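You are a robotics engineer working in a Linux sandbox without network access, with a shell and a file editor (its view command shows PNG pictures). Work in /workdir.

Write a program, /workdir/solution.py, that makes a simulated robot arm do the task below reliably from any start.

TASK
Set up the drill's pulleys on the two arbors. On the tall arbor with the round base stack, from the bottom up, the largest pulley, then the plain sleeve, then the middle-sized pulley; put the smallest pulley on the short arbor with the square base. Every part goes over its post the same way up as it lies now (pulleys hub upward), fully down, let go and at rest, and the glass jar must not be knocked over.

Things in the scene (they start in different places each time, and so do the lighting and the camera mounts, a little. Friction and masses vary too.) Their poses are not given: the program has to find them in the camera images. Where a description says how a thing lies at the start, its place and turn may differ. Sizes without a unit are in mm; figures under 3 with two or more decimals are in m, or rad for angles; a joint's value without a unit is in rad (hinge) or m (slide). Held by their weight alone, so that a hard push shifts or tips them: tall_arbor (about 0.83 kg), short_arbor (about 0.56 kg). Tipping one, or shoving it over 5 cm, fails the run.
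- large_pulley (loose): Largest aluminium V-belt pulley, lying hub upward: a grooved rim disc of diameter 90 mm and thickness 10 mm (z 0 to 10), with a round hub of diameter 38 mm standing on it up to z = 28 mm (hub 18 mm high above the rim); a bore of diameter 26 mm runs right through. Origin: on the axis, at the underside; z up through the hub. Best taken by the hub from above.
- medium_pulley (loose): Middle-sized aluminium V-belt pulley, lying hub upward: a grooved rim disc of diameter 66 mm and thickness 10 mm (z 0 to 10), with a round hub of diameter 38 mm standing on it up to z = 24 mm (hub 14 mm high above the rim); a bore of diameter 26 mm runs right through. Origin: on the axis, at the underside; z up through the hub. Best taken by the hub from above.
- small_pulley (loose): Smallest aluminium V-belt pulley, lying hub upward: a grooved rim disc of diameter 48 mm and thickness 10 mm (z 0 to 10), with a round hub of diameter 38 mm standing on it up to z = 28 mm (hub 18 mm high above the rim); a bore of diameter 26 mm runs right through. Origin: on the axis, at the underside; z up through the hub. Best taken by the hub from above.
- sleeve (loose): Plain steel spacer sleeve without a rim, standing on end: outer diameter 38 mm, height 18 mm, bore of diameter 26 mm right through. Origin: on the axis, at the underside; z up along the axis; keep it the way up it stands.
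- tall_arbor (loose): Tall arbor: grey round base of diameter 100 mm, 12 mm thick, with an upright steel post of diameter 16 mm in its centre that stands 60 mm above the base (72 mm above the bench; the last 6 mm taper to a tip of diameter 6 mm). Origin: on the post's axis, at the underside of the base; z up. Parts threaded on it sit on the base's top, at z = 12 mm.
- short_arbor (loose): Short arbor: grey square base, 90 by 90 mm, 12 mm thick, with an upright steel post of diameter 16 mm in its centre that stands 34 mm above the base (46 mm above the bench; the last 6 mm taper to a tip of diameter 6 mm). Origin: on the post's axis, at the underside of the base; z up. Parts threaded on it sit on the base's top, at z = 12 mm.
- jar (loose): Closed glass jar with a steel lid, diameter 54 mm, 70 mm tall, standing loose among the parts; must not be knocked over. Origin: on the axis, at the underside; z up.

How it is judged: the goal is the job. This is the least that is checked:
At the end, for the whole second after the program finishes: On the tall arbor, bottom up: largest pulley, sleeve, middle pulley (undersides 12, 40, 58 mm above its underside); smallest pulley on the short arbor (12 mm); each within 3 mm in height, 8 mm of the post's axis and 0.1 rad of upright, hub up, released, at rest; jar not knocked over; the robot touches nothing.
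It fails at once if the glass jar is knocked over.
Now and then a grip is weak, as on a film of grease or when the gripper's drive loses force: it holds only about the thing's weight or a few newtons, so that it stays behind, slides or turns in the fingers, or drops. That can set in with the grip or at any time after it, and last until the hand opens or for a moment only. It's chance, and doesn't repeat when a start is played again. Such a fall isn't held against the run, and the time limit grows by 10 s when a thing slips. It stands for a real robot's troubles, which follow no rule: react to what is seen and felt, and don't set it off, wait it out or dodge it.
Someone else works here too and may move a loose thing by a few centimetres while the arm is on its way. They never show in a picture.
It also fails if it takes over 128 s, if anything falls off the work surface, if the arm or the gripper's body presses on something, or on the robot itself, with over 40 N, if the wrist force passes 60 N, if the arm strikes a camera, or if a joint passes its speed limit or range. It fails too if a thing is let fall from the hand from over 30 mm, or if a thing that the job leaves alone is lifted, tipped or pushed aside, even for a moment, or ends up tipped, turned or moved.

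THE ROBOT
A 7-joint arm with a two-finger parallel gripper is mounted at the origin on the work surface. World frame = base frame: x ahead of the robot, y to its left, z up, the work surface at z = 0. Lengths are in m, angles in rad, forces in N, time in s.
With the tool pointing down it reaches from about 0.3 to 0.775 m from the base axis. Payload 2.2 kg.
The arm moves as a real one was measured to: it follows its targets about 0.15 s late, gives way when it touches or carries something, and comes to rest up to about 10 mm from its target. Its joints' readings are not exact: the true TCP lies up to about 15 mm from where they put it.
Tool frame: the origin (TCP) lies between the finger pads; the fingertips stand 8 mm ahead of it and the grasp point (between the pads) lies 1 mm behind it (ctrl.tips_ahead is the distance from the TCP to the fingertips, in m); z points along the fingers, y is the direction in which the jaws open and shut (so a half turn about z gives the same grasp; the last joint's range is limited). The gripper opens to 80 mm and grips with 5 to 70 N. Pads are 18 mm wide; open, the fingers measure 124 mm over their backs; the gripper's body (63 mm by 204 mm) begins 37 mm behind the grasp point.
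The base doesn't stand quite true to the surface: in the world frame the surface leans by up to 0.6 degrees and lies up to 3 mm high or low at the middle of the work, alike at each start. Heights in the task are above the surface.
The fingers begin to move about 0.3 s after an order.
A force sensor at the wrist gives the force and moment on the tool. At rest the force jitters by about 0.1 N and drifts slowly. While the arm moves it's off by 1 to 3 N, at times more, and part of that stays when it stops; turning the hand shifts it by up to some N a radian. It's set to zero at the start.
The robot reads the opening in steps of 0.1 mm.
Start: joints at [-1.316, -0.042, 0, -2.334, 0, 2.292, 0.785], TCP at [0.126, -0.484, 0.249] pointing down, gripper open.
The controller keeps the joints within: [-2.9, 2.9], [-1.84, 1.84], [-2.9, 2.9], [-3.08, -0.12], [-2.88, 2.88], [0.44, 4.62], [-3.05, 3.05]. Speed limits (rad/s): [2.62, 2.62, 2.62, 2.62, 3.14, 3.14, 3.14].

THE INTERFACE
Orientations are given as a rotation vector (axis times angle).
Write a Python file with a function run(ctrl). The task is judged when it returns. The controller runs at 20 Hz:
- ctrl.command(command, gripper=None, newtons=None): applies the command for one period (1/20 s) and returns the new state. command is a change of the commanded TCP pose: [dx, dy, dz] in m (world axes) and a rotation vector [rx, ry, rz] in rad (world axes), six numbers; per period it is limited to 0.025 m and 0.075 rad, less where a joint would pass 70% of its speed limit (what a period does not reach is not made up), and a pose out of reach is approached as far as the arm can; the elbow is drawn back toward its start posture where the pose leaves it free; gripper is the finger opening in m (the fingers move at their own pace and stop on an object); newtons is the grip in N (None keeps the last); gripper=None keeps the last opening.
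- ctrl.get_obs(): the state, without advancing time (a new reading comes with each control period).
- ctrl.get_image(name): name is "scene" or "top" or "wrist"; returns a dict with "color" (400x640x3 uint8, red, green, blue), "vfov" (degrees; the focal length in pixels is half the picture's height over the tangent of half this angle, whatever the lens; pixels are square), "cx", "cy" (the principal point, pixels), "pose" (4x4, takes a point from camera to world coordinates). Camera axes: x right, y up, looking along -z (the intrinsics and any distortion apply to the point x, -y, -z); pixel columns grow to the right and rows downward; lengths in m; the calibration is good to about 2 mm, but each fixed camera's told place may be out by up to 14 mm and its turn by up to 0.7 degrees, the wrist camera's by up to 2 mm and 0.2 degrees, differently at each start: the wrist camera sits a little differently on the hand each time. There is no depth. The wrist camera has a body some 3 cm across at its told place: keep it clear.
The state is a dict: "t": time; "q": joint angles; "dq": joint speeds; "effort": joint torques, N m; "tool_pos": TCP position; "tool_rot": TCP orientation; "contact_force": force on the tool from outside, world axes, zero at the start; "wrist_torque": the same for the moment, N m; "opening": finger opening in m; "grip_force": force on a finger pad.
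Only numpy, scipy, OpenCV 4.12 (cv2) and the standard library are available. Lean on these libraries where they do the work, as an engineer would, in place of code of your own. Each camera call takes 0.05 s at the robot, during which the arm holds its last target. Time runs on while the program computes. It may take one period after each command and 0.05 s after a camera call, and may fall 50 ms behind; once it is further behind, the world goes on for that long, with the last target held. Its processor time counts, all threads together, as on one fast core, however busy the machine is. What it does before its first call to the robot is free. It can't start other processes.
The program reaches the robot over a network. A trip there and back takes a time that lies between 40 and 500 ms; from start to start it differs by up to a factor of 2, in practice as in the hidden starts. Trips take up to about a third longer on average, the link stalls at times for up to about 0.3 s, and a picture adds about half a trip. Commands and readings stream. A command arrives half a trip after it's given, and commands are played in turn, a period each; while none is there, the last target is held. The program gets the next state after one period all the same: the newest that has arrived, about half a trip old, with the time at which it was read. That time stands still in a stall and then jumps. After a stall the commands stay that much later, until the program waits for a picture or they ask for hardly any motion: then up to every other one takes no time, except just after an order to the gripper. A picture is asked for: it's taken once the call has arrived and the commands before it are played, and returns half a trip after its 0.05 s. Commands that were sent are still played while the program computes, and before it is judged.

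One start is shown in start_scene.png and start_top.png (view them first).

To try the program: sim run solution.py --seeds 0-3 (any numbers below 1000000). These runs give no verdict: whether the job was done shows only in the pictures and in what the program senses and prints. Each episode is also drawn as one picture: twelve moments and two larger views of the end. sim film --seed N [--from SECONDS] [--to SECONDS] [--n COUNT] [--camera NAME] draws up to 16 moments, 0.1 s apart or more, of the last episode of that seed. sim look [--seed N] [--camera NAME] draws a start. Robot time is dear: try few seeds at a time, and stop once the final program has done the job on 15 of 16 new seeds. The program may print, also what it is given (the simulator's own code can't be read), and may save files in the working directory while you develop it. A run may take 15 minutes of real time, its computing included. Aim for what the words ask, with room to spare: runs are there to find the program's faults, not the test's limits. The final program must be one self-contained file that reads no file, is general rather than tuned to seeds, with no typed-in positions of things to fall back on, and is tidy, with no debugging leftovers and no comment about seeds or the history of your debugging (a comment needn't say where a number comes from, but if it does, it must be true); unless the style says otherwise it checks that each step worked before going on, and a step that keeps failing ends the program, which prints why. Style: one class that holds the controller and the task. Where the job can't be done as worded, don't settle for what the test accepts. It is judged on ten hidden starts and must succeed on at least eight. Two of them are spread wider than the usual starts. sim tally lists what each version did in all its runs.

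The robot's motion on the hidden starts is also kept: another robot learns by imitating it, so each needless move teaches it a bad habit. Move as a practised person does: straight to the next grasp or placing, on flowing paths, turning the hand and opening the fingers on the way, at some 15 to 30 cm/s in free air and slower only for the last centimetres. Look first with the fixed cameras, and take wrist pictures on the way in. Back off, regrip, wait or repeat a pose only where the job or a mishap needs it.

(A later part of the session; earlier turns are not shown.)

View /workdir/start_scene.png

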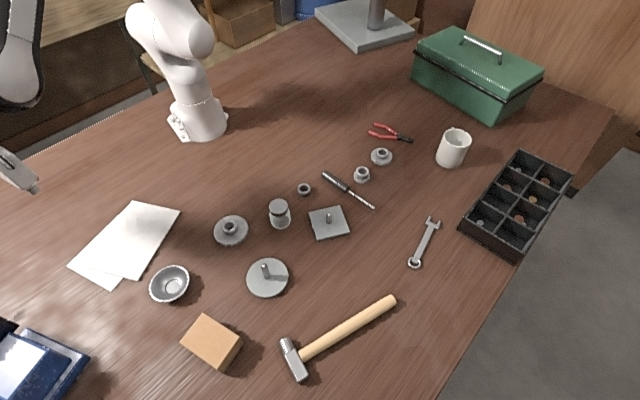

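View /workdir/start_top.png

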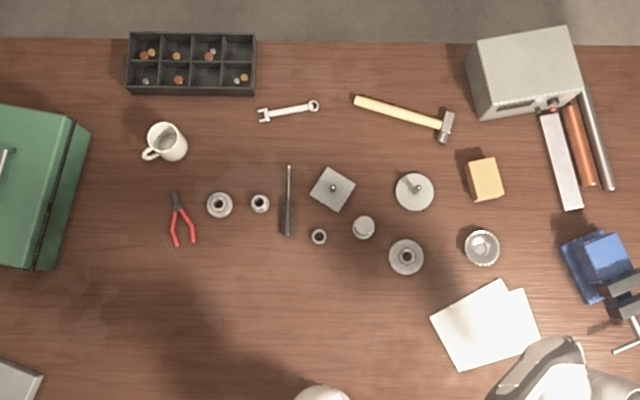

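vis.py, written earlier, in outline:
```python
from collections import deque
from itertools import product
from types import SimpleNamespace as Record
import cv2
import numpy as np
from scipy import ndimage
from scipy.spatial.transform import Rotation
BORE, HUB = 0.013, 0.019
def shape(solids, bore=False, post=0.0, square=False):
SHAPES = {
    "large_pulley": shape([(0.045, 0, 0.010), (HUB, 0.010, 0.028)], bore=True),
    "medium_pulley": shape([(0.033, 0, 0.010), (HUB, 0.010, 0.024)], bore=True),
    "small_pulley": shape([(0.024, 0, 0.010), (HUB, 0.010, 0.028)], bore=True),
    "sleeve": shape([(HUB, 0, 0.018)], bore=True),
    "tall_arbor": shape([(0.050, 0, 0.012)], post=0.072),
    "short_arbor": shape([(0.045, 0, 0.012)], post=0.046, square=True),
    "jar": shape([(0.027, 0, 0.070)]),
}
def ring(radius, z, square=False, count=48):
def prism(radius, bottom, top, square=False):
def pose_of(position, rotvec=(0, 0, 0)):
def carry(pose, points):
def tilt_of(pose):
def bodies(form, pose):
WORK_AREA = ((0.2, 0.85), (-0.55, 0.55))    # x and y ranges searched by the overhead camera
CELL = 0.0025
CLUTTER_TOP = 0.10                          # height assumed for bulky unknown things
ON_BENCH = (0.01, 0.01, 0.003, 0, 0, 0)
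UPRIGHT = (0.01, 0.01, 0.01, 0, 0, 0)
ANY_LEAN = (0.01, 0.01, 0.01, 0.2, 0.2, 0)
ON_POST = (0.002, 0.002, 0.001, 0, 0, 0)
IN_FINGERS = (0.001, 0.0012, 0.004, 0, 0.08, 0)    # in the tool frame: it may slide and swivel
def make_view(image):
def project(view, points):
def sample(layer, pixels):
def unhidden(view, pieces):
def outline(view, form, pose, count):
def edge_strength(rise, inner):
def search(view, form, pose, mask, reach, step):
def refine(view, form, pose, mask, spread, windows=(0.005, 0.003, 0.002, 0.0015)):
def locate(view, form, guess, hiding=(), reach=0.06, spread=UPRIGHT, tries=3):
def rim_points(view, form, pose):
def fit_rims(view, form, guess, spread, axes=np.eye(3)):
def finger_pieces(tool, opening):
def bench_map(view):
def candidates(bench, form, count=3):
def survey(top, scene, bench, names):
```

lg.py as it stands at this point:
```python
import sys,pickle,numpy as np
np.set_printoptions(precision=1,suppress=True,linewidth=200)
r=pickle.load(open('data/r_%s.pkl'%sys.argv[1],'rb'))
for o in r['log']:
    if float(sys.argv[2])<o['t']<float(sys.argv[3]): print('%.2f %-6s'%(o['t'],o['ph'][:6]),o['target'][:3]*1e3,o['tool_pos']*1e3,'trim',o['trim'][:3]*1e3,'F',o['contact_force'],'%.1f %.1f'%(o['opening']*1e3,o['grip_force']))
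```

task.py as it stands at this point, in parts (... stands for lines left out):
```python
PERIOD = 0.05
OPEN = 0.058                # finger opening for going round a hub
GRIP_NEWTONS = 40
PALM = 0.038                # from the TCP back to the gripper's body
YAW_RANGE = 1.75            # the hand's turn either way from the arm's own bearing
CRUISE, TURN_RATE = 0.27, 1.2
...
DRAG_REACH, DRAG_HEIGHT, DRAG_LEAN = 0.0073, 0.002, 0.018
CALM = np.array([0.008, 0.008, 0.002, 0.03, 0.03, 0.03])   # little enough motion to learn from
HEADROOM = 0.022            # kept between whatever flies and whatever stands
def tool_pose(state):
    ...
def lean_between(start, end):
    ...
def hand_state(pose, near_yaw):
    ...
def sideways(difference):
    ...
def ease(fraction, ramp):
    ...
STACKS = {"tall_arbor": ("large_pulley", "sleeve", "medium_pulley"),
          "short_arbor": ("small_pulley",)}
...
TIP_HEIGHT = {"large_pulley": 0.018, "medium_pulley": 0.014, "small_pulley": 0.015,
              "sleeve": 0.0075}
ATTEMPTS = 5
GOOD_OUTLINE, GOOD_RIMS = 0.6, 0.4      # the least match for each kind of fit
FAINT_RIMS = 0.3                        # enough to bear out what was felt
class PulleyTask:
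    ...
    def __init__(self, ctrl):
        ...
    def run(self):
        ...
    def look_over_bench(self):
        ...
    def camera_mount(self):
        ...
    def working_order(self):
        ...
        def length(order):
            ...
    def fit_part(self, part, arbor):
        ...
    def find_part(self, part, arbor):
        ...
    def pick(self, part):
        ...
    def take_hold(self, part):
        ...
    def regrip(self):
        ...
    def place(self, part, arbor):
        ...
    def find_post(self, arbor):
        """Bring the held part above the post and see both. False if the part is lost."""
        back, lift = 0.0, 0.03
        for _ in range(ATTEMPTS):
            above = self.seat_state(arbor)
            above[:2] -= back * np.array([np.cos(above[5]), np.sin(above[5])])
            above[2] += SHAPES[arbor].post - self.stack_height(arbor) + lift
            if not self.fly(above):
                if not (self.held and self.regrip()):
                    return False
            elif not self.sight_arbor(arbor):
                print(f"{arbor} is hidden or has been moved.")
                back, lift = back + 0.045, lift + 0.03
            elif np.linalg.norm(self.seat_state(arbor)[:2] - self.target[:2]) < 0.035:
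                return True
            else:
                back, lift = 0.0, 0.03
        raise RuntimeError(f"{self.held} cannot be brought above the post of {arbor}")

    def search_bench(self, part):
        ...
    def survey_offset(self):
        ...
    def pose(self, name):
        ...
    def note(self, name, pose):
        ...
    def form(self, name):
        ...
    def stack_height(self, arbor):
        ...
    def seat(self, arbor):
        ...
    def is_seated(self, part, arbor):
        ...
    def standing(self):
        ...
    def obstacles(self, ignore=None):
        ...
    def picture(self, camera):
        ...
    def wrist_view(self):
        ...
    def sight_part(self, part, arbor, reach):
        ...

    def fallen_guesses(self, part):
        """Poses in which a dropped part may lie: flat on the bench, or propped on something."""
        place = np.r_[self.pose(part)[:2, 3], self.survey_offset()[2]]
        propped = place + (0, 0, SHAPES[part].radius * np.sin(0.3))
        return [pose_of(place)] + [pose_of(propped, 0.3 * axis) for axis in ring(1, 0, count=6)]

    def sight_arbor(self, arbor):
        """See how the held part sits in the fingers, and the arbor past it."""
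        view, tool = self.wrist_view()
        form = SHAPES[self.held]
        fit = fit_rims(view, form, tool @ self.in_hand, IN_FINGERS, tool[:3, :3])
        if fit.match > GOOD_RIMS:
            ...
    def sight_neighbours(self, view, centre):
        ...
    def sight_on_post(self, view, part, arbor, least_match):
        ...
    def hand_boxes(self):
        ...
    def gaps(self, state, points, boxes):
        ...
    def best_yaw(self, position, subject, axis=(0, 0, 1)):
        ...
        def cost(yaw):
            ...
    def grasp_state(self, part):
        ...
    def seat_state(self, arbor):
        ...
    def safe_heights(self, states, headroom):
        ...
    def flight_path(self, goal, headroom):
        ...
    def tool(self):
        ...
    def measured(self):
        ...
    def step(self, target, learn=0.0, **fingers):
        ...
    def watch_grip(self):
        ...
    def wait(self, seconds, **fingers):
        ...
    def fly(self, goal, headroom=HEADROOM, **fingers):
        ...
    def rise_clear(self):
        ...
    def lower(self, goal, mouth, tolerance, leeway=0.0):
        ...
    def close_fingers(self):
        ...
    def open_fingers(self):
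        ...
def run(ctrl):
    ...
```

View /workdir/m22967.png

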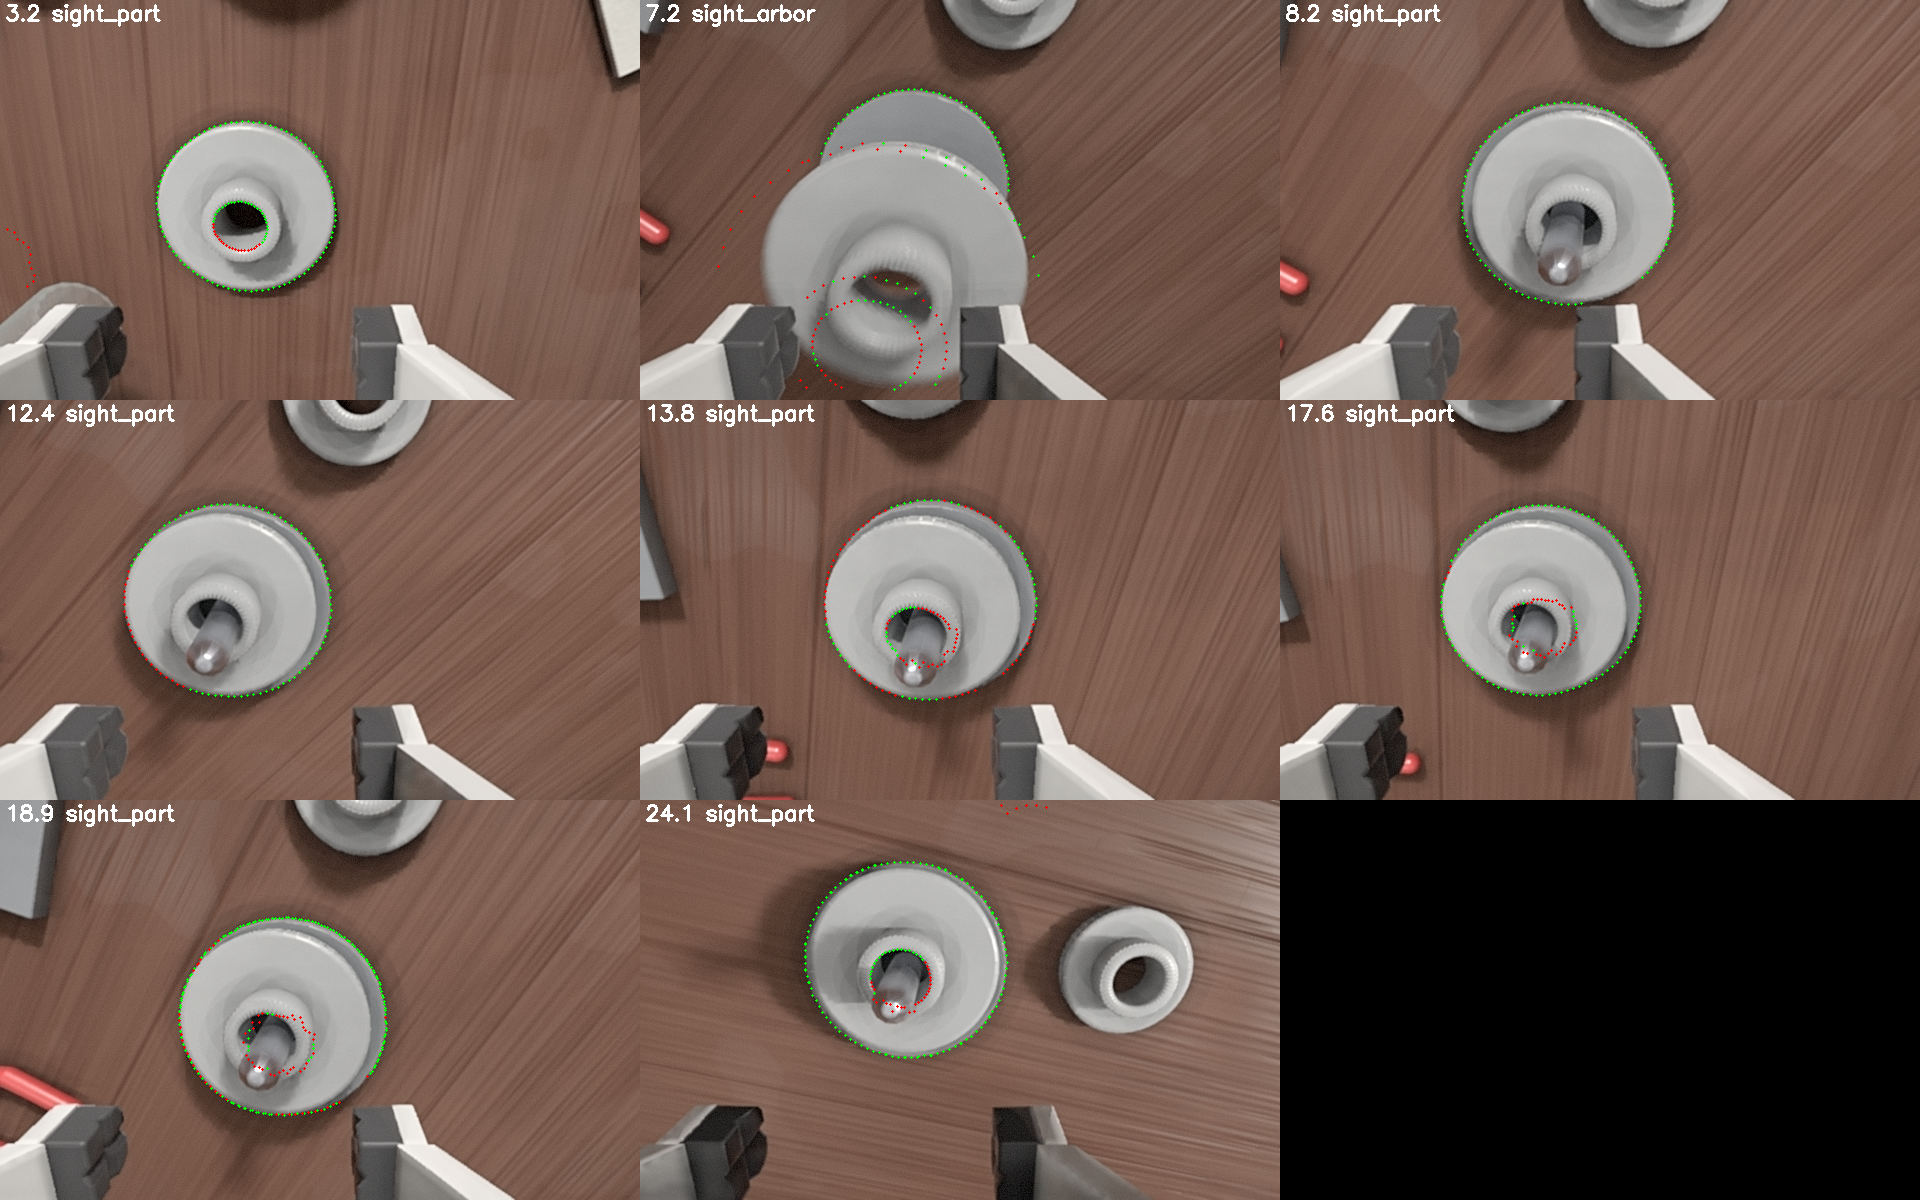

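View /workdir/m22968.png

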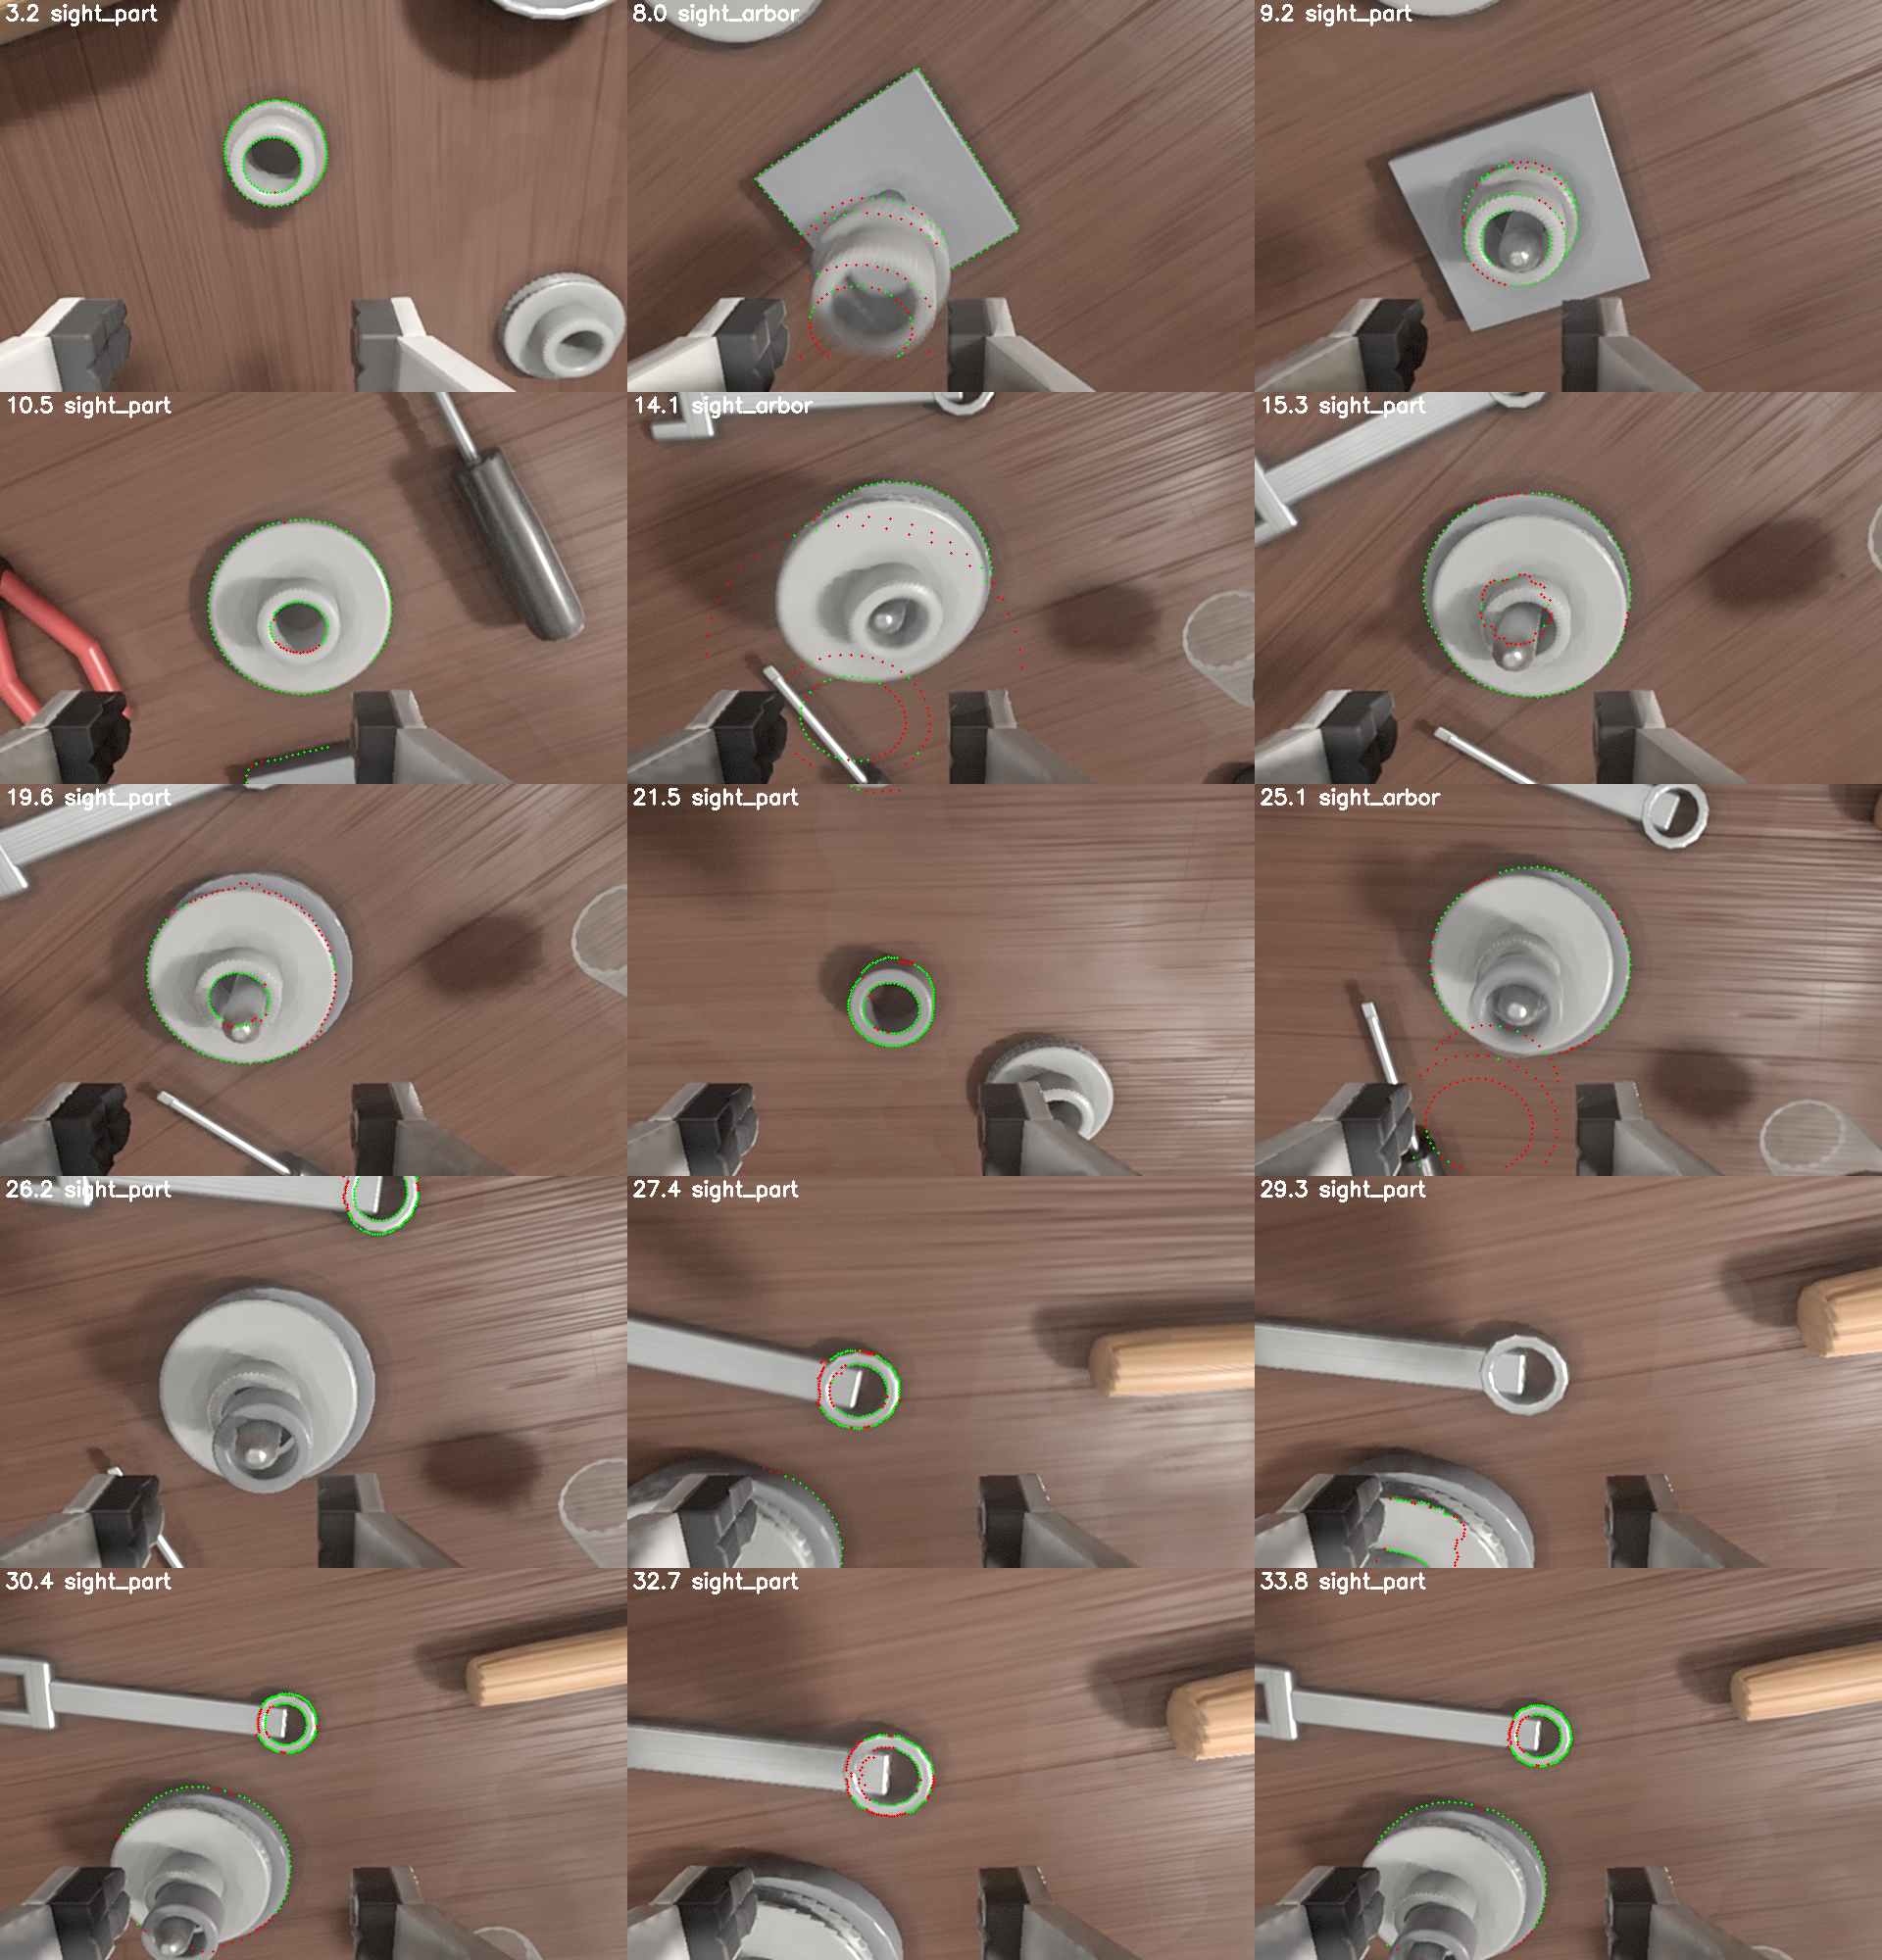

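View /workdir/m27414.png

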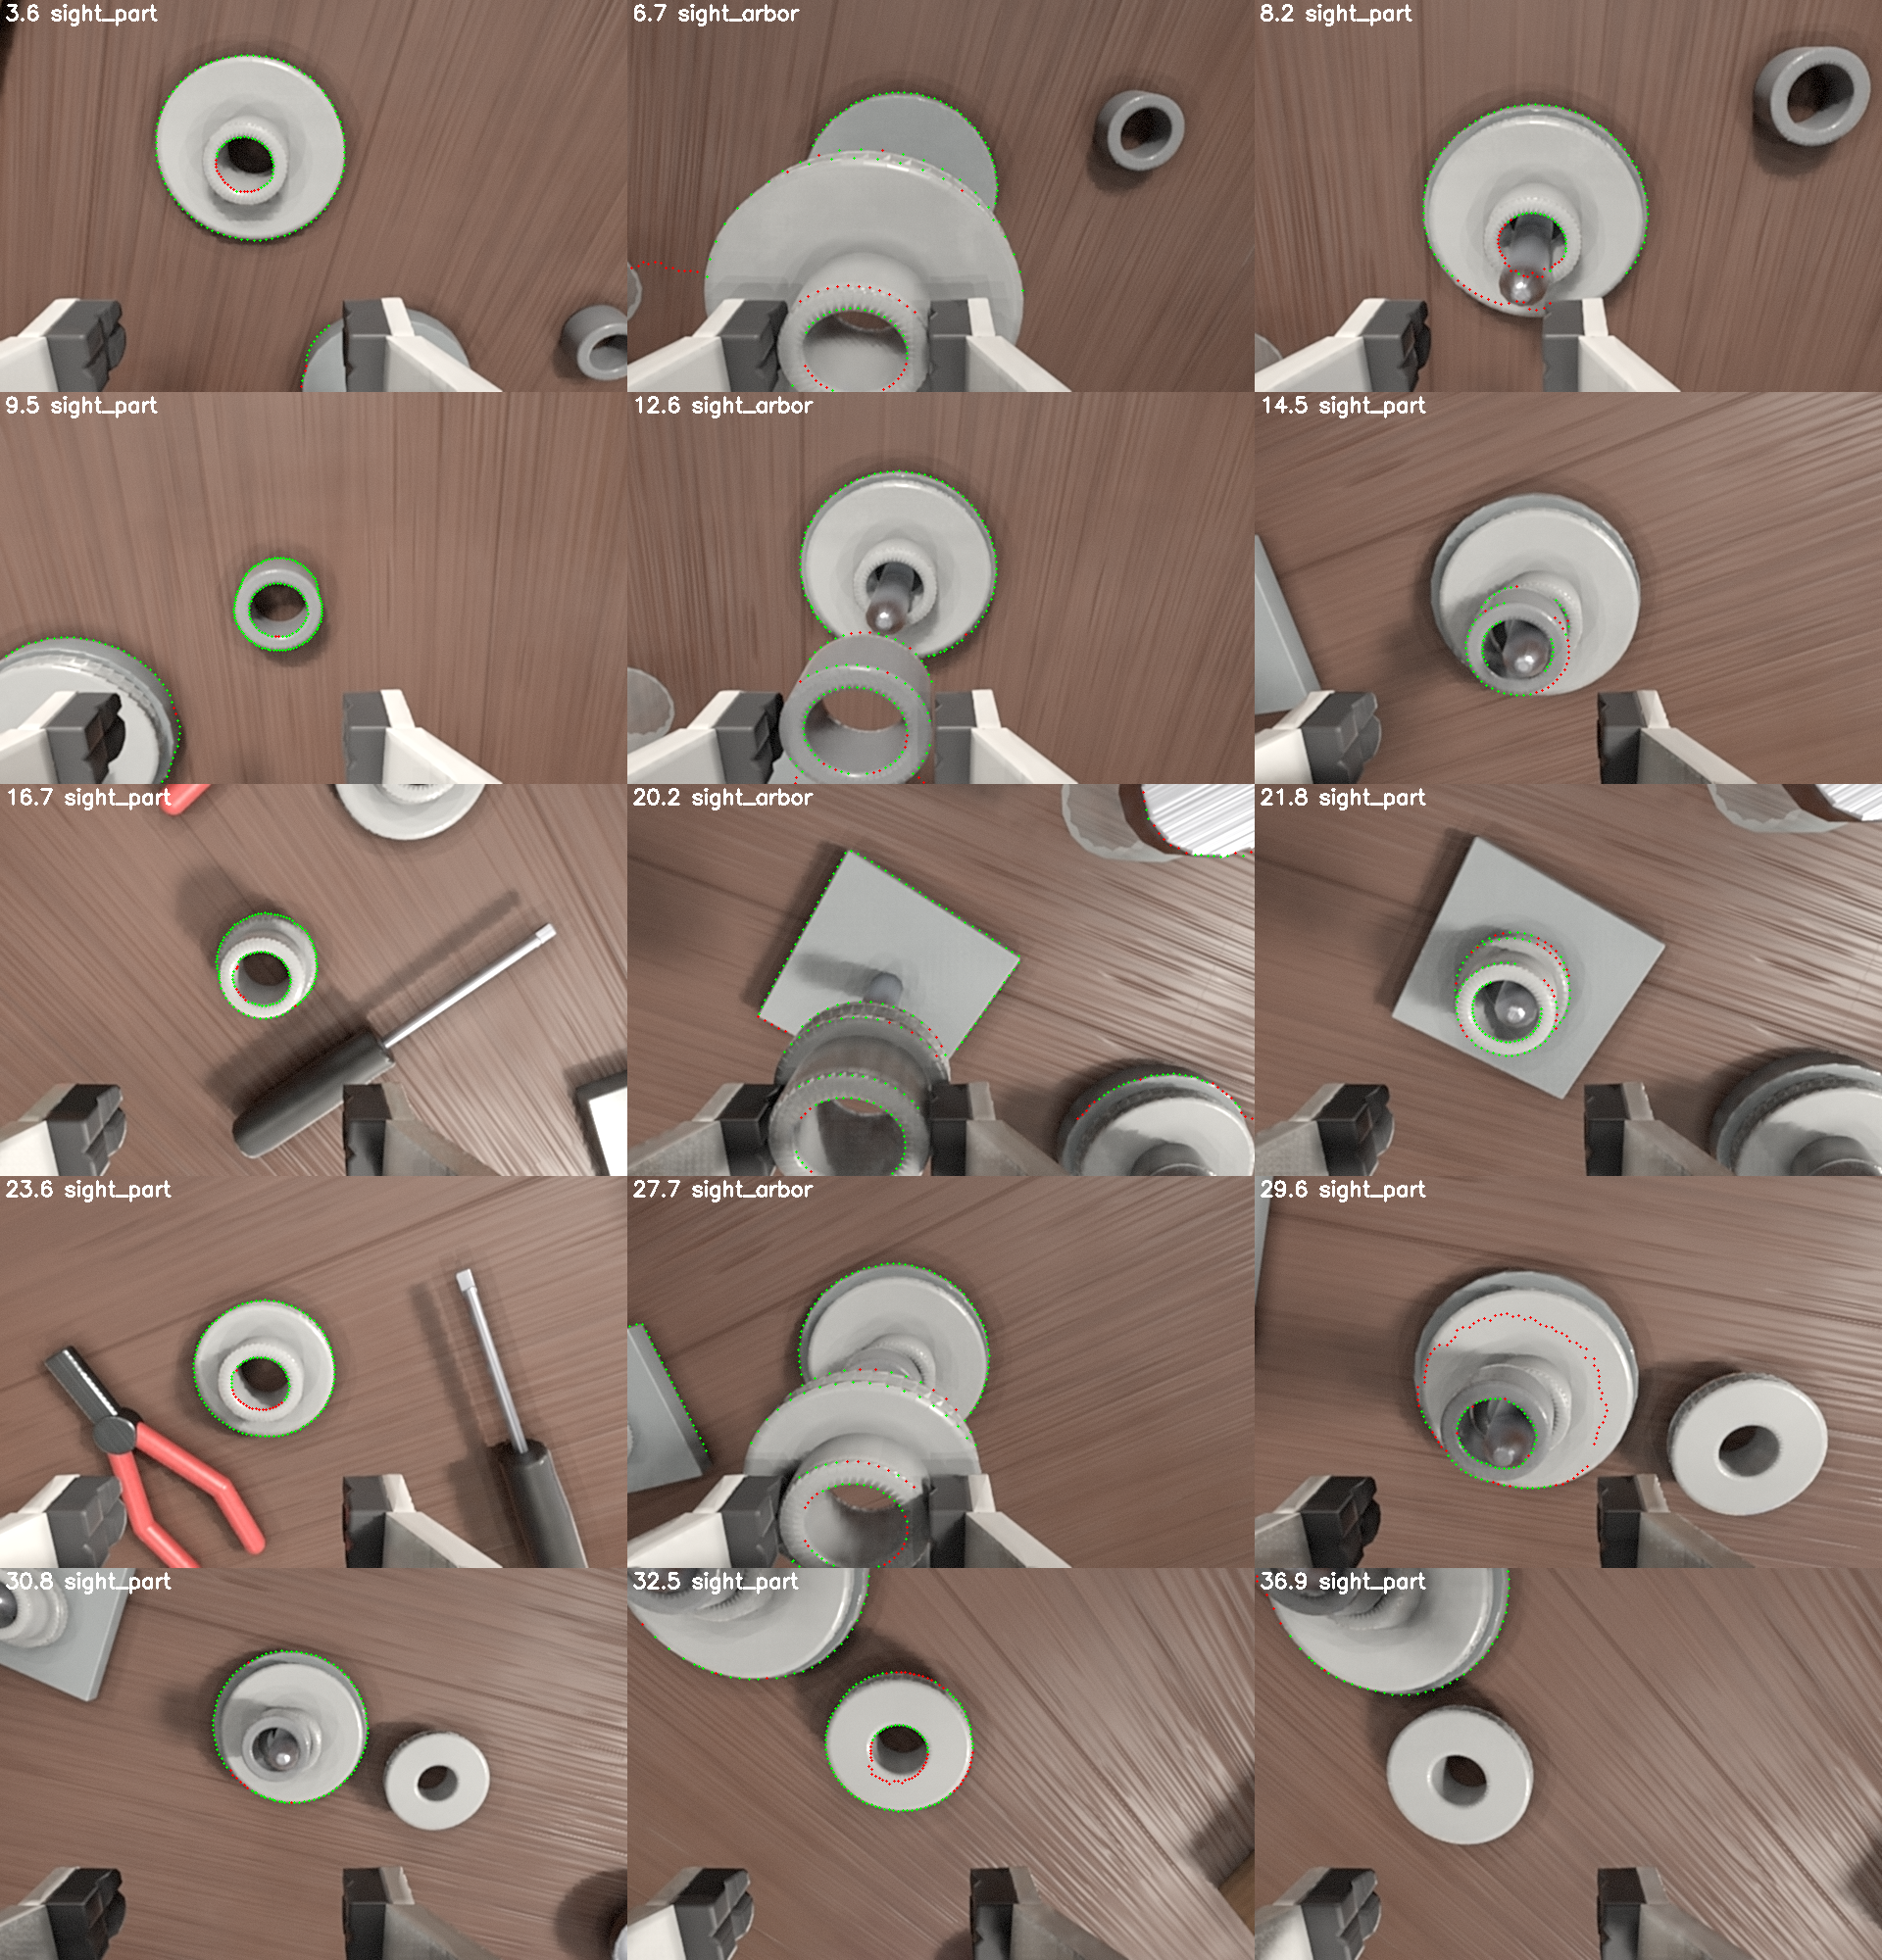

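```bash
cd /workdir; cat > t7.py <<'E'
from vis import *
exec(open('task.py').read())
import pickle,sys
np.set_printoptions(precision=1,suppress=True,linewidth=200)
# run, times, arbor, parts truly on it
cases=[('22967',[8.2,12.4,13.8,17.6,18.9,24.1],'tall_arbor',1),('22968',[9.2],'short_arbor',1),('22968',[15.3,19.6],'tall_arbor',1),('22968',[26.2,30.4],'tall_arbor',2),
('27414',[8.2],'tall_arbor',1),('27414',[14.5,29.6,30.8],'tall_arbor',2),('27414',[21.8],'short_arbor',1),('21147',[8.7,9.8],'tall_arbor',0),('21147',[48.5],'tall_arbor',2),('7601',[12.3,13.5],'short_arbor',1)]
for k,ts,arbor,n in cases:
  r=pickle.load(open('data/r_%s.pkl'%k,'rb'))
  for t in ts:
    p=min(r['pics'],key=lambda p:abs(p['obs']['t']-t))
    last=[q for q in r['pics'] if q['ph']=='sight_arbor' and q['obs']['t']<t and q['fits'][1][1].post==SHAPES[arbor].post]
    ap=last[-1]['fits'][1][3].pose if last else pose_of((.643,-.034,.006))
    s='%s %4.1f'%(k,t)
    for i in (n-1,n):
      if not 0<=i<len(STACKS[arbor]): s+=' '*50; continue
      T=PulleyTask.__new__(PulleyTask); T.stacked={arbor:list(STACKS[arbor][:i])}; T.sighted={arbor:ap}
      v=make_view(p); tool=p['pose']@np.linalg.inv(p['mount']); v.clear=unhidden(v,finger_pieces(tool,p['obs']['opening']))
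      a=locate(v,T.form(arbor),ap,reach=.03,spread=(.01,.01,.003,0,0,0))
      if a.match>.6: T.sighted[arbor]=a.pose
      v.clear=unhidden(v,bodies(SHAPES[arbor],T.pose(arbor))[-1:])
      f=fit_rims(v,SHAPES[STACKS[arbor][i]],pose_of(T.seat(arbor)),(.003,.003,.001,0,0,0))
      s+=' | %s %-6s arb %.2f m %.2f %-18s'%('POS' if i<n else 'neg',STACKS[arbor][i][:6],a.match,f.match,(f.pose[:3,3]-T.seat(arbor))*1e3)
    print(s)
E
python3 t7.py
```

```text
22967  8.2 | POS large_ arb 1.00 m 0.40 [-0.7 -3.8 -0.4]   | neg sleeve arb 0.91 m 0.34 [-1.1  1.7 -0.1]  
22967 12.4 | POS large_ arb 0.77 m 0.34 [ 2.8  0.2 -1.1]   | neg sleeve arb 0.74 m 0.33 [-1.1  2.2 -0.3]  
22967 13.8 | POS large_ arb 0.69 m 0.39 [ 2.8  0.4 -1.4]   | neg sleeve arb 0.76 m 0.28 [-0.1  2.3 -0.1]  
22967 17.6 | POS large_ arb 0.60 m 0.43 [ 2.4  0.4 -1.6]   | neg sleeve arb 0.78 m 0.31 [-0.6  3.1 -0. ]  
22967 18.9 | POS large_ arb 0.62 m 0.37 [ 2.4  0.1 -1.8]   | neg sleeve arb 0.74 m 0.32 [ 0.4  3.  -0.5]  
22967 24.1 | POS large_ arb 1.00 m 0.58 [1.9 0.3 0.1]      | neg sleeve arb 1.00 m 0.33 [ 3.9 -0.1 -0.6]  
22968  9.2 | POS small_ arb 0.80 m 0.49 [ 4.  -0.3 -1.8]                                                    
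22968 15.3 | POS large_ arb 0.58 m 0.37 [-4.   1.1 -1.2]   | neg sleeve arb 0.76 m 0.25 [ 0.1 -3.3 -0.9]  
22968 19.6 | POS large_ arb 0.33 m 0.35 [ 1.8  4.  -1.3]   | neg sleeve arb 0.61 m 0.30 [ 3.7 -2.3 -0.3]  
22968 26.2 | POS sleeve arb 0.55 m 0.39 [-4.2 -1.4  0. ]   | neg medium arb 0.55 m 0.26 [ 7.  -4.5  0.2]  
22968 30.4 | POS sleeve arb 0.72 m 0.46 [-3.8 -0.8 -0.3]   | neg medium arb 0.75 m 0.00 [0. 0. 0.]        
27414  8.2 | POS large_ arb 0.99 m 0.45 [-1.1 -1.9 -0.6]   | neg sleeve arb 0.88 m 0.28 [-0.  -1.1  1.2]  
27414 14.5 | POS sleeve arb 0.88 m 0.47 [-0.1  3.6  0.8]   | neg medium arb 0.88 m 0.28 [ 6.3 -3.6 -0.3]  
27414 29.6 | POS sleeve arb 0.85 m 0.41 [0.2 4.9 0.5]      | neg medium arb 0.85 m 0.23 [ 3.9  0.5 -0.2]  
27414 30.8 | POS sleeve arb 0.92 m 0.42 [ 3.6  0.3 -0.7]   | neg medium arb 0.92 m 0.30 [0.1 0.1 0.5]     
27414 21.8 | POS small_ arb 0.98 m 0.55 [-2.8  2.9 -0.8]                                                    
21147  8.7                                                   | neg large_ arb 0.78 m 0.09 [-0.2 -5.5  1.5]  
21147  9.8                                                   | neg large_ arb 0.67 m 0.14 [-1.6  2.1  0.5]  
21147 48.5 | POS sleeve arb 0.91 m 0.51 [ 2.6 -1.3 -0.3]   | neg medium arb 0.91 m 0.29 [-1.8 -0.1  0.6]  
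7601 12.3 | POS small_ arb 0.97 m 0.56 [ 1.2 -1.  -0.4]                                                    
7601 13.5 | POS small_ arb 0.98 m 0.60 [ 0.9 -0.8 -0.4]
```

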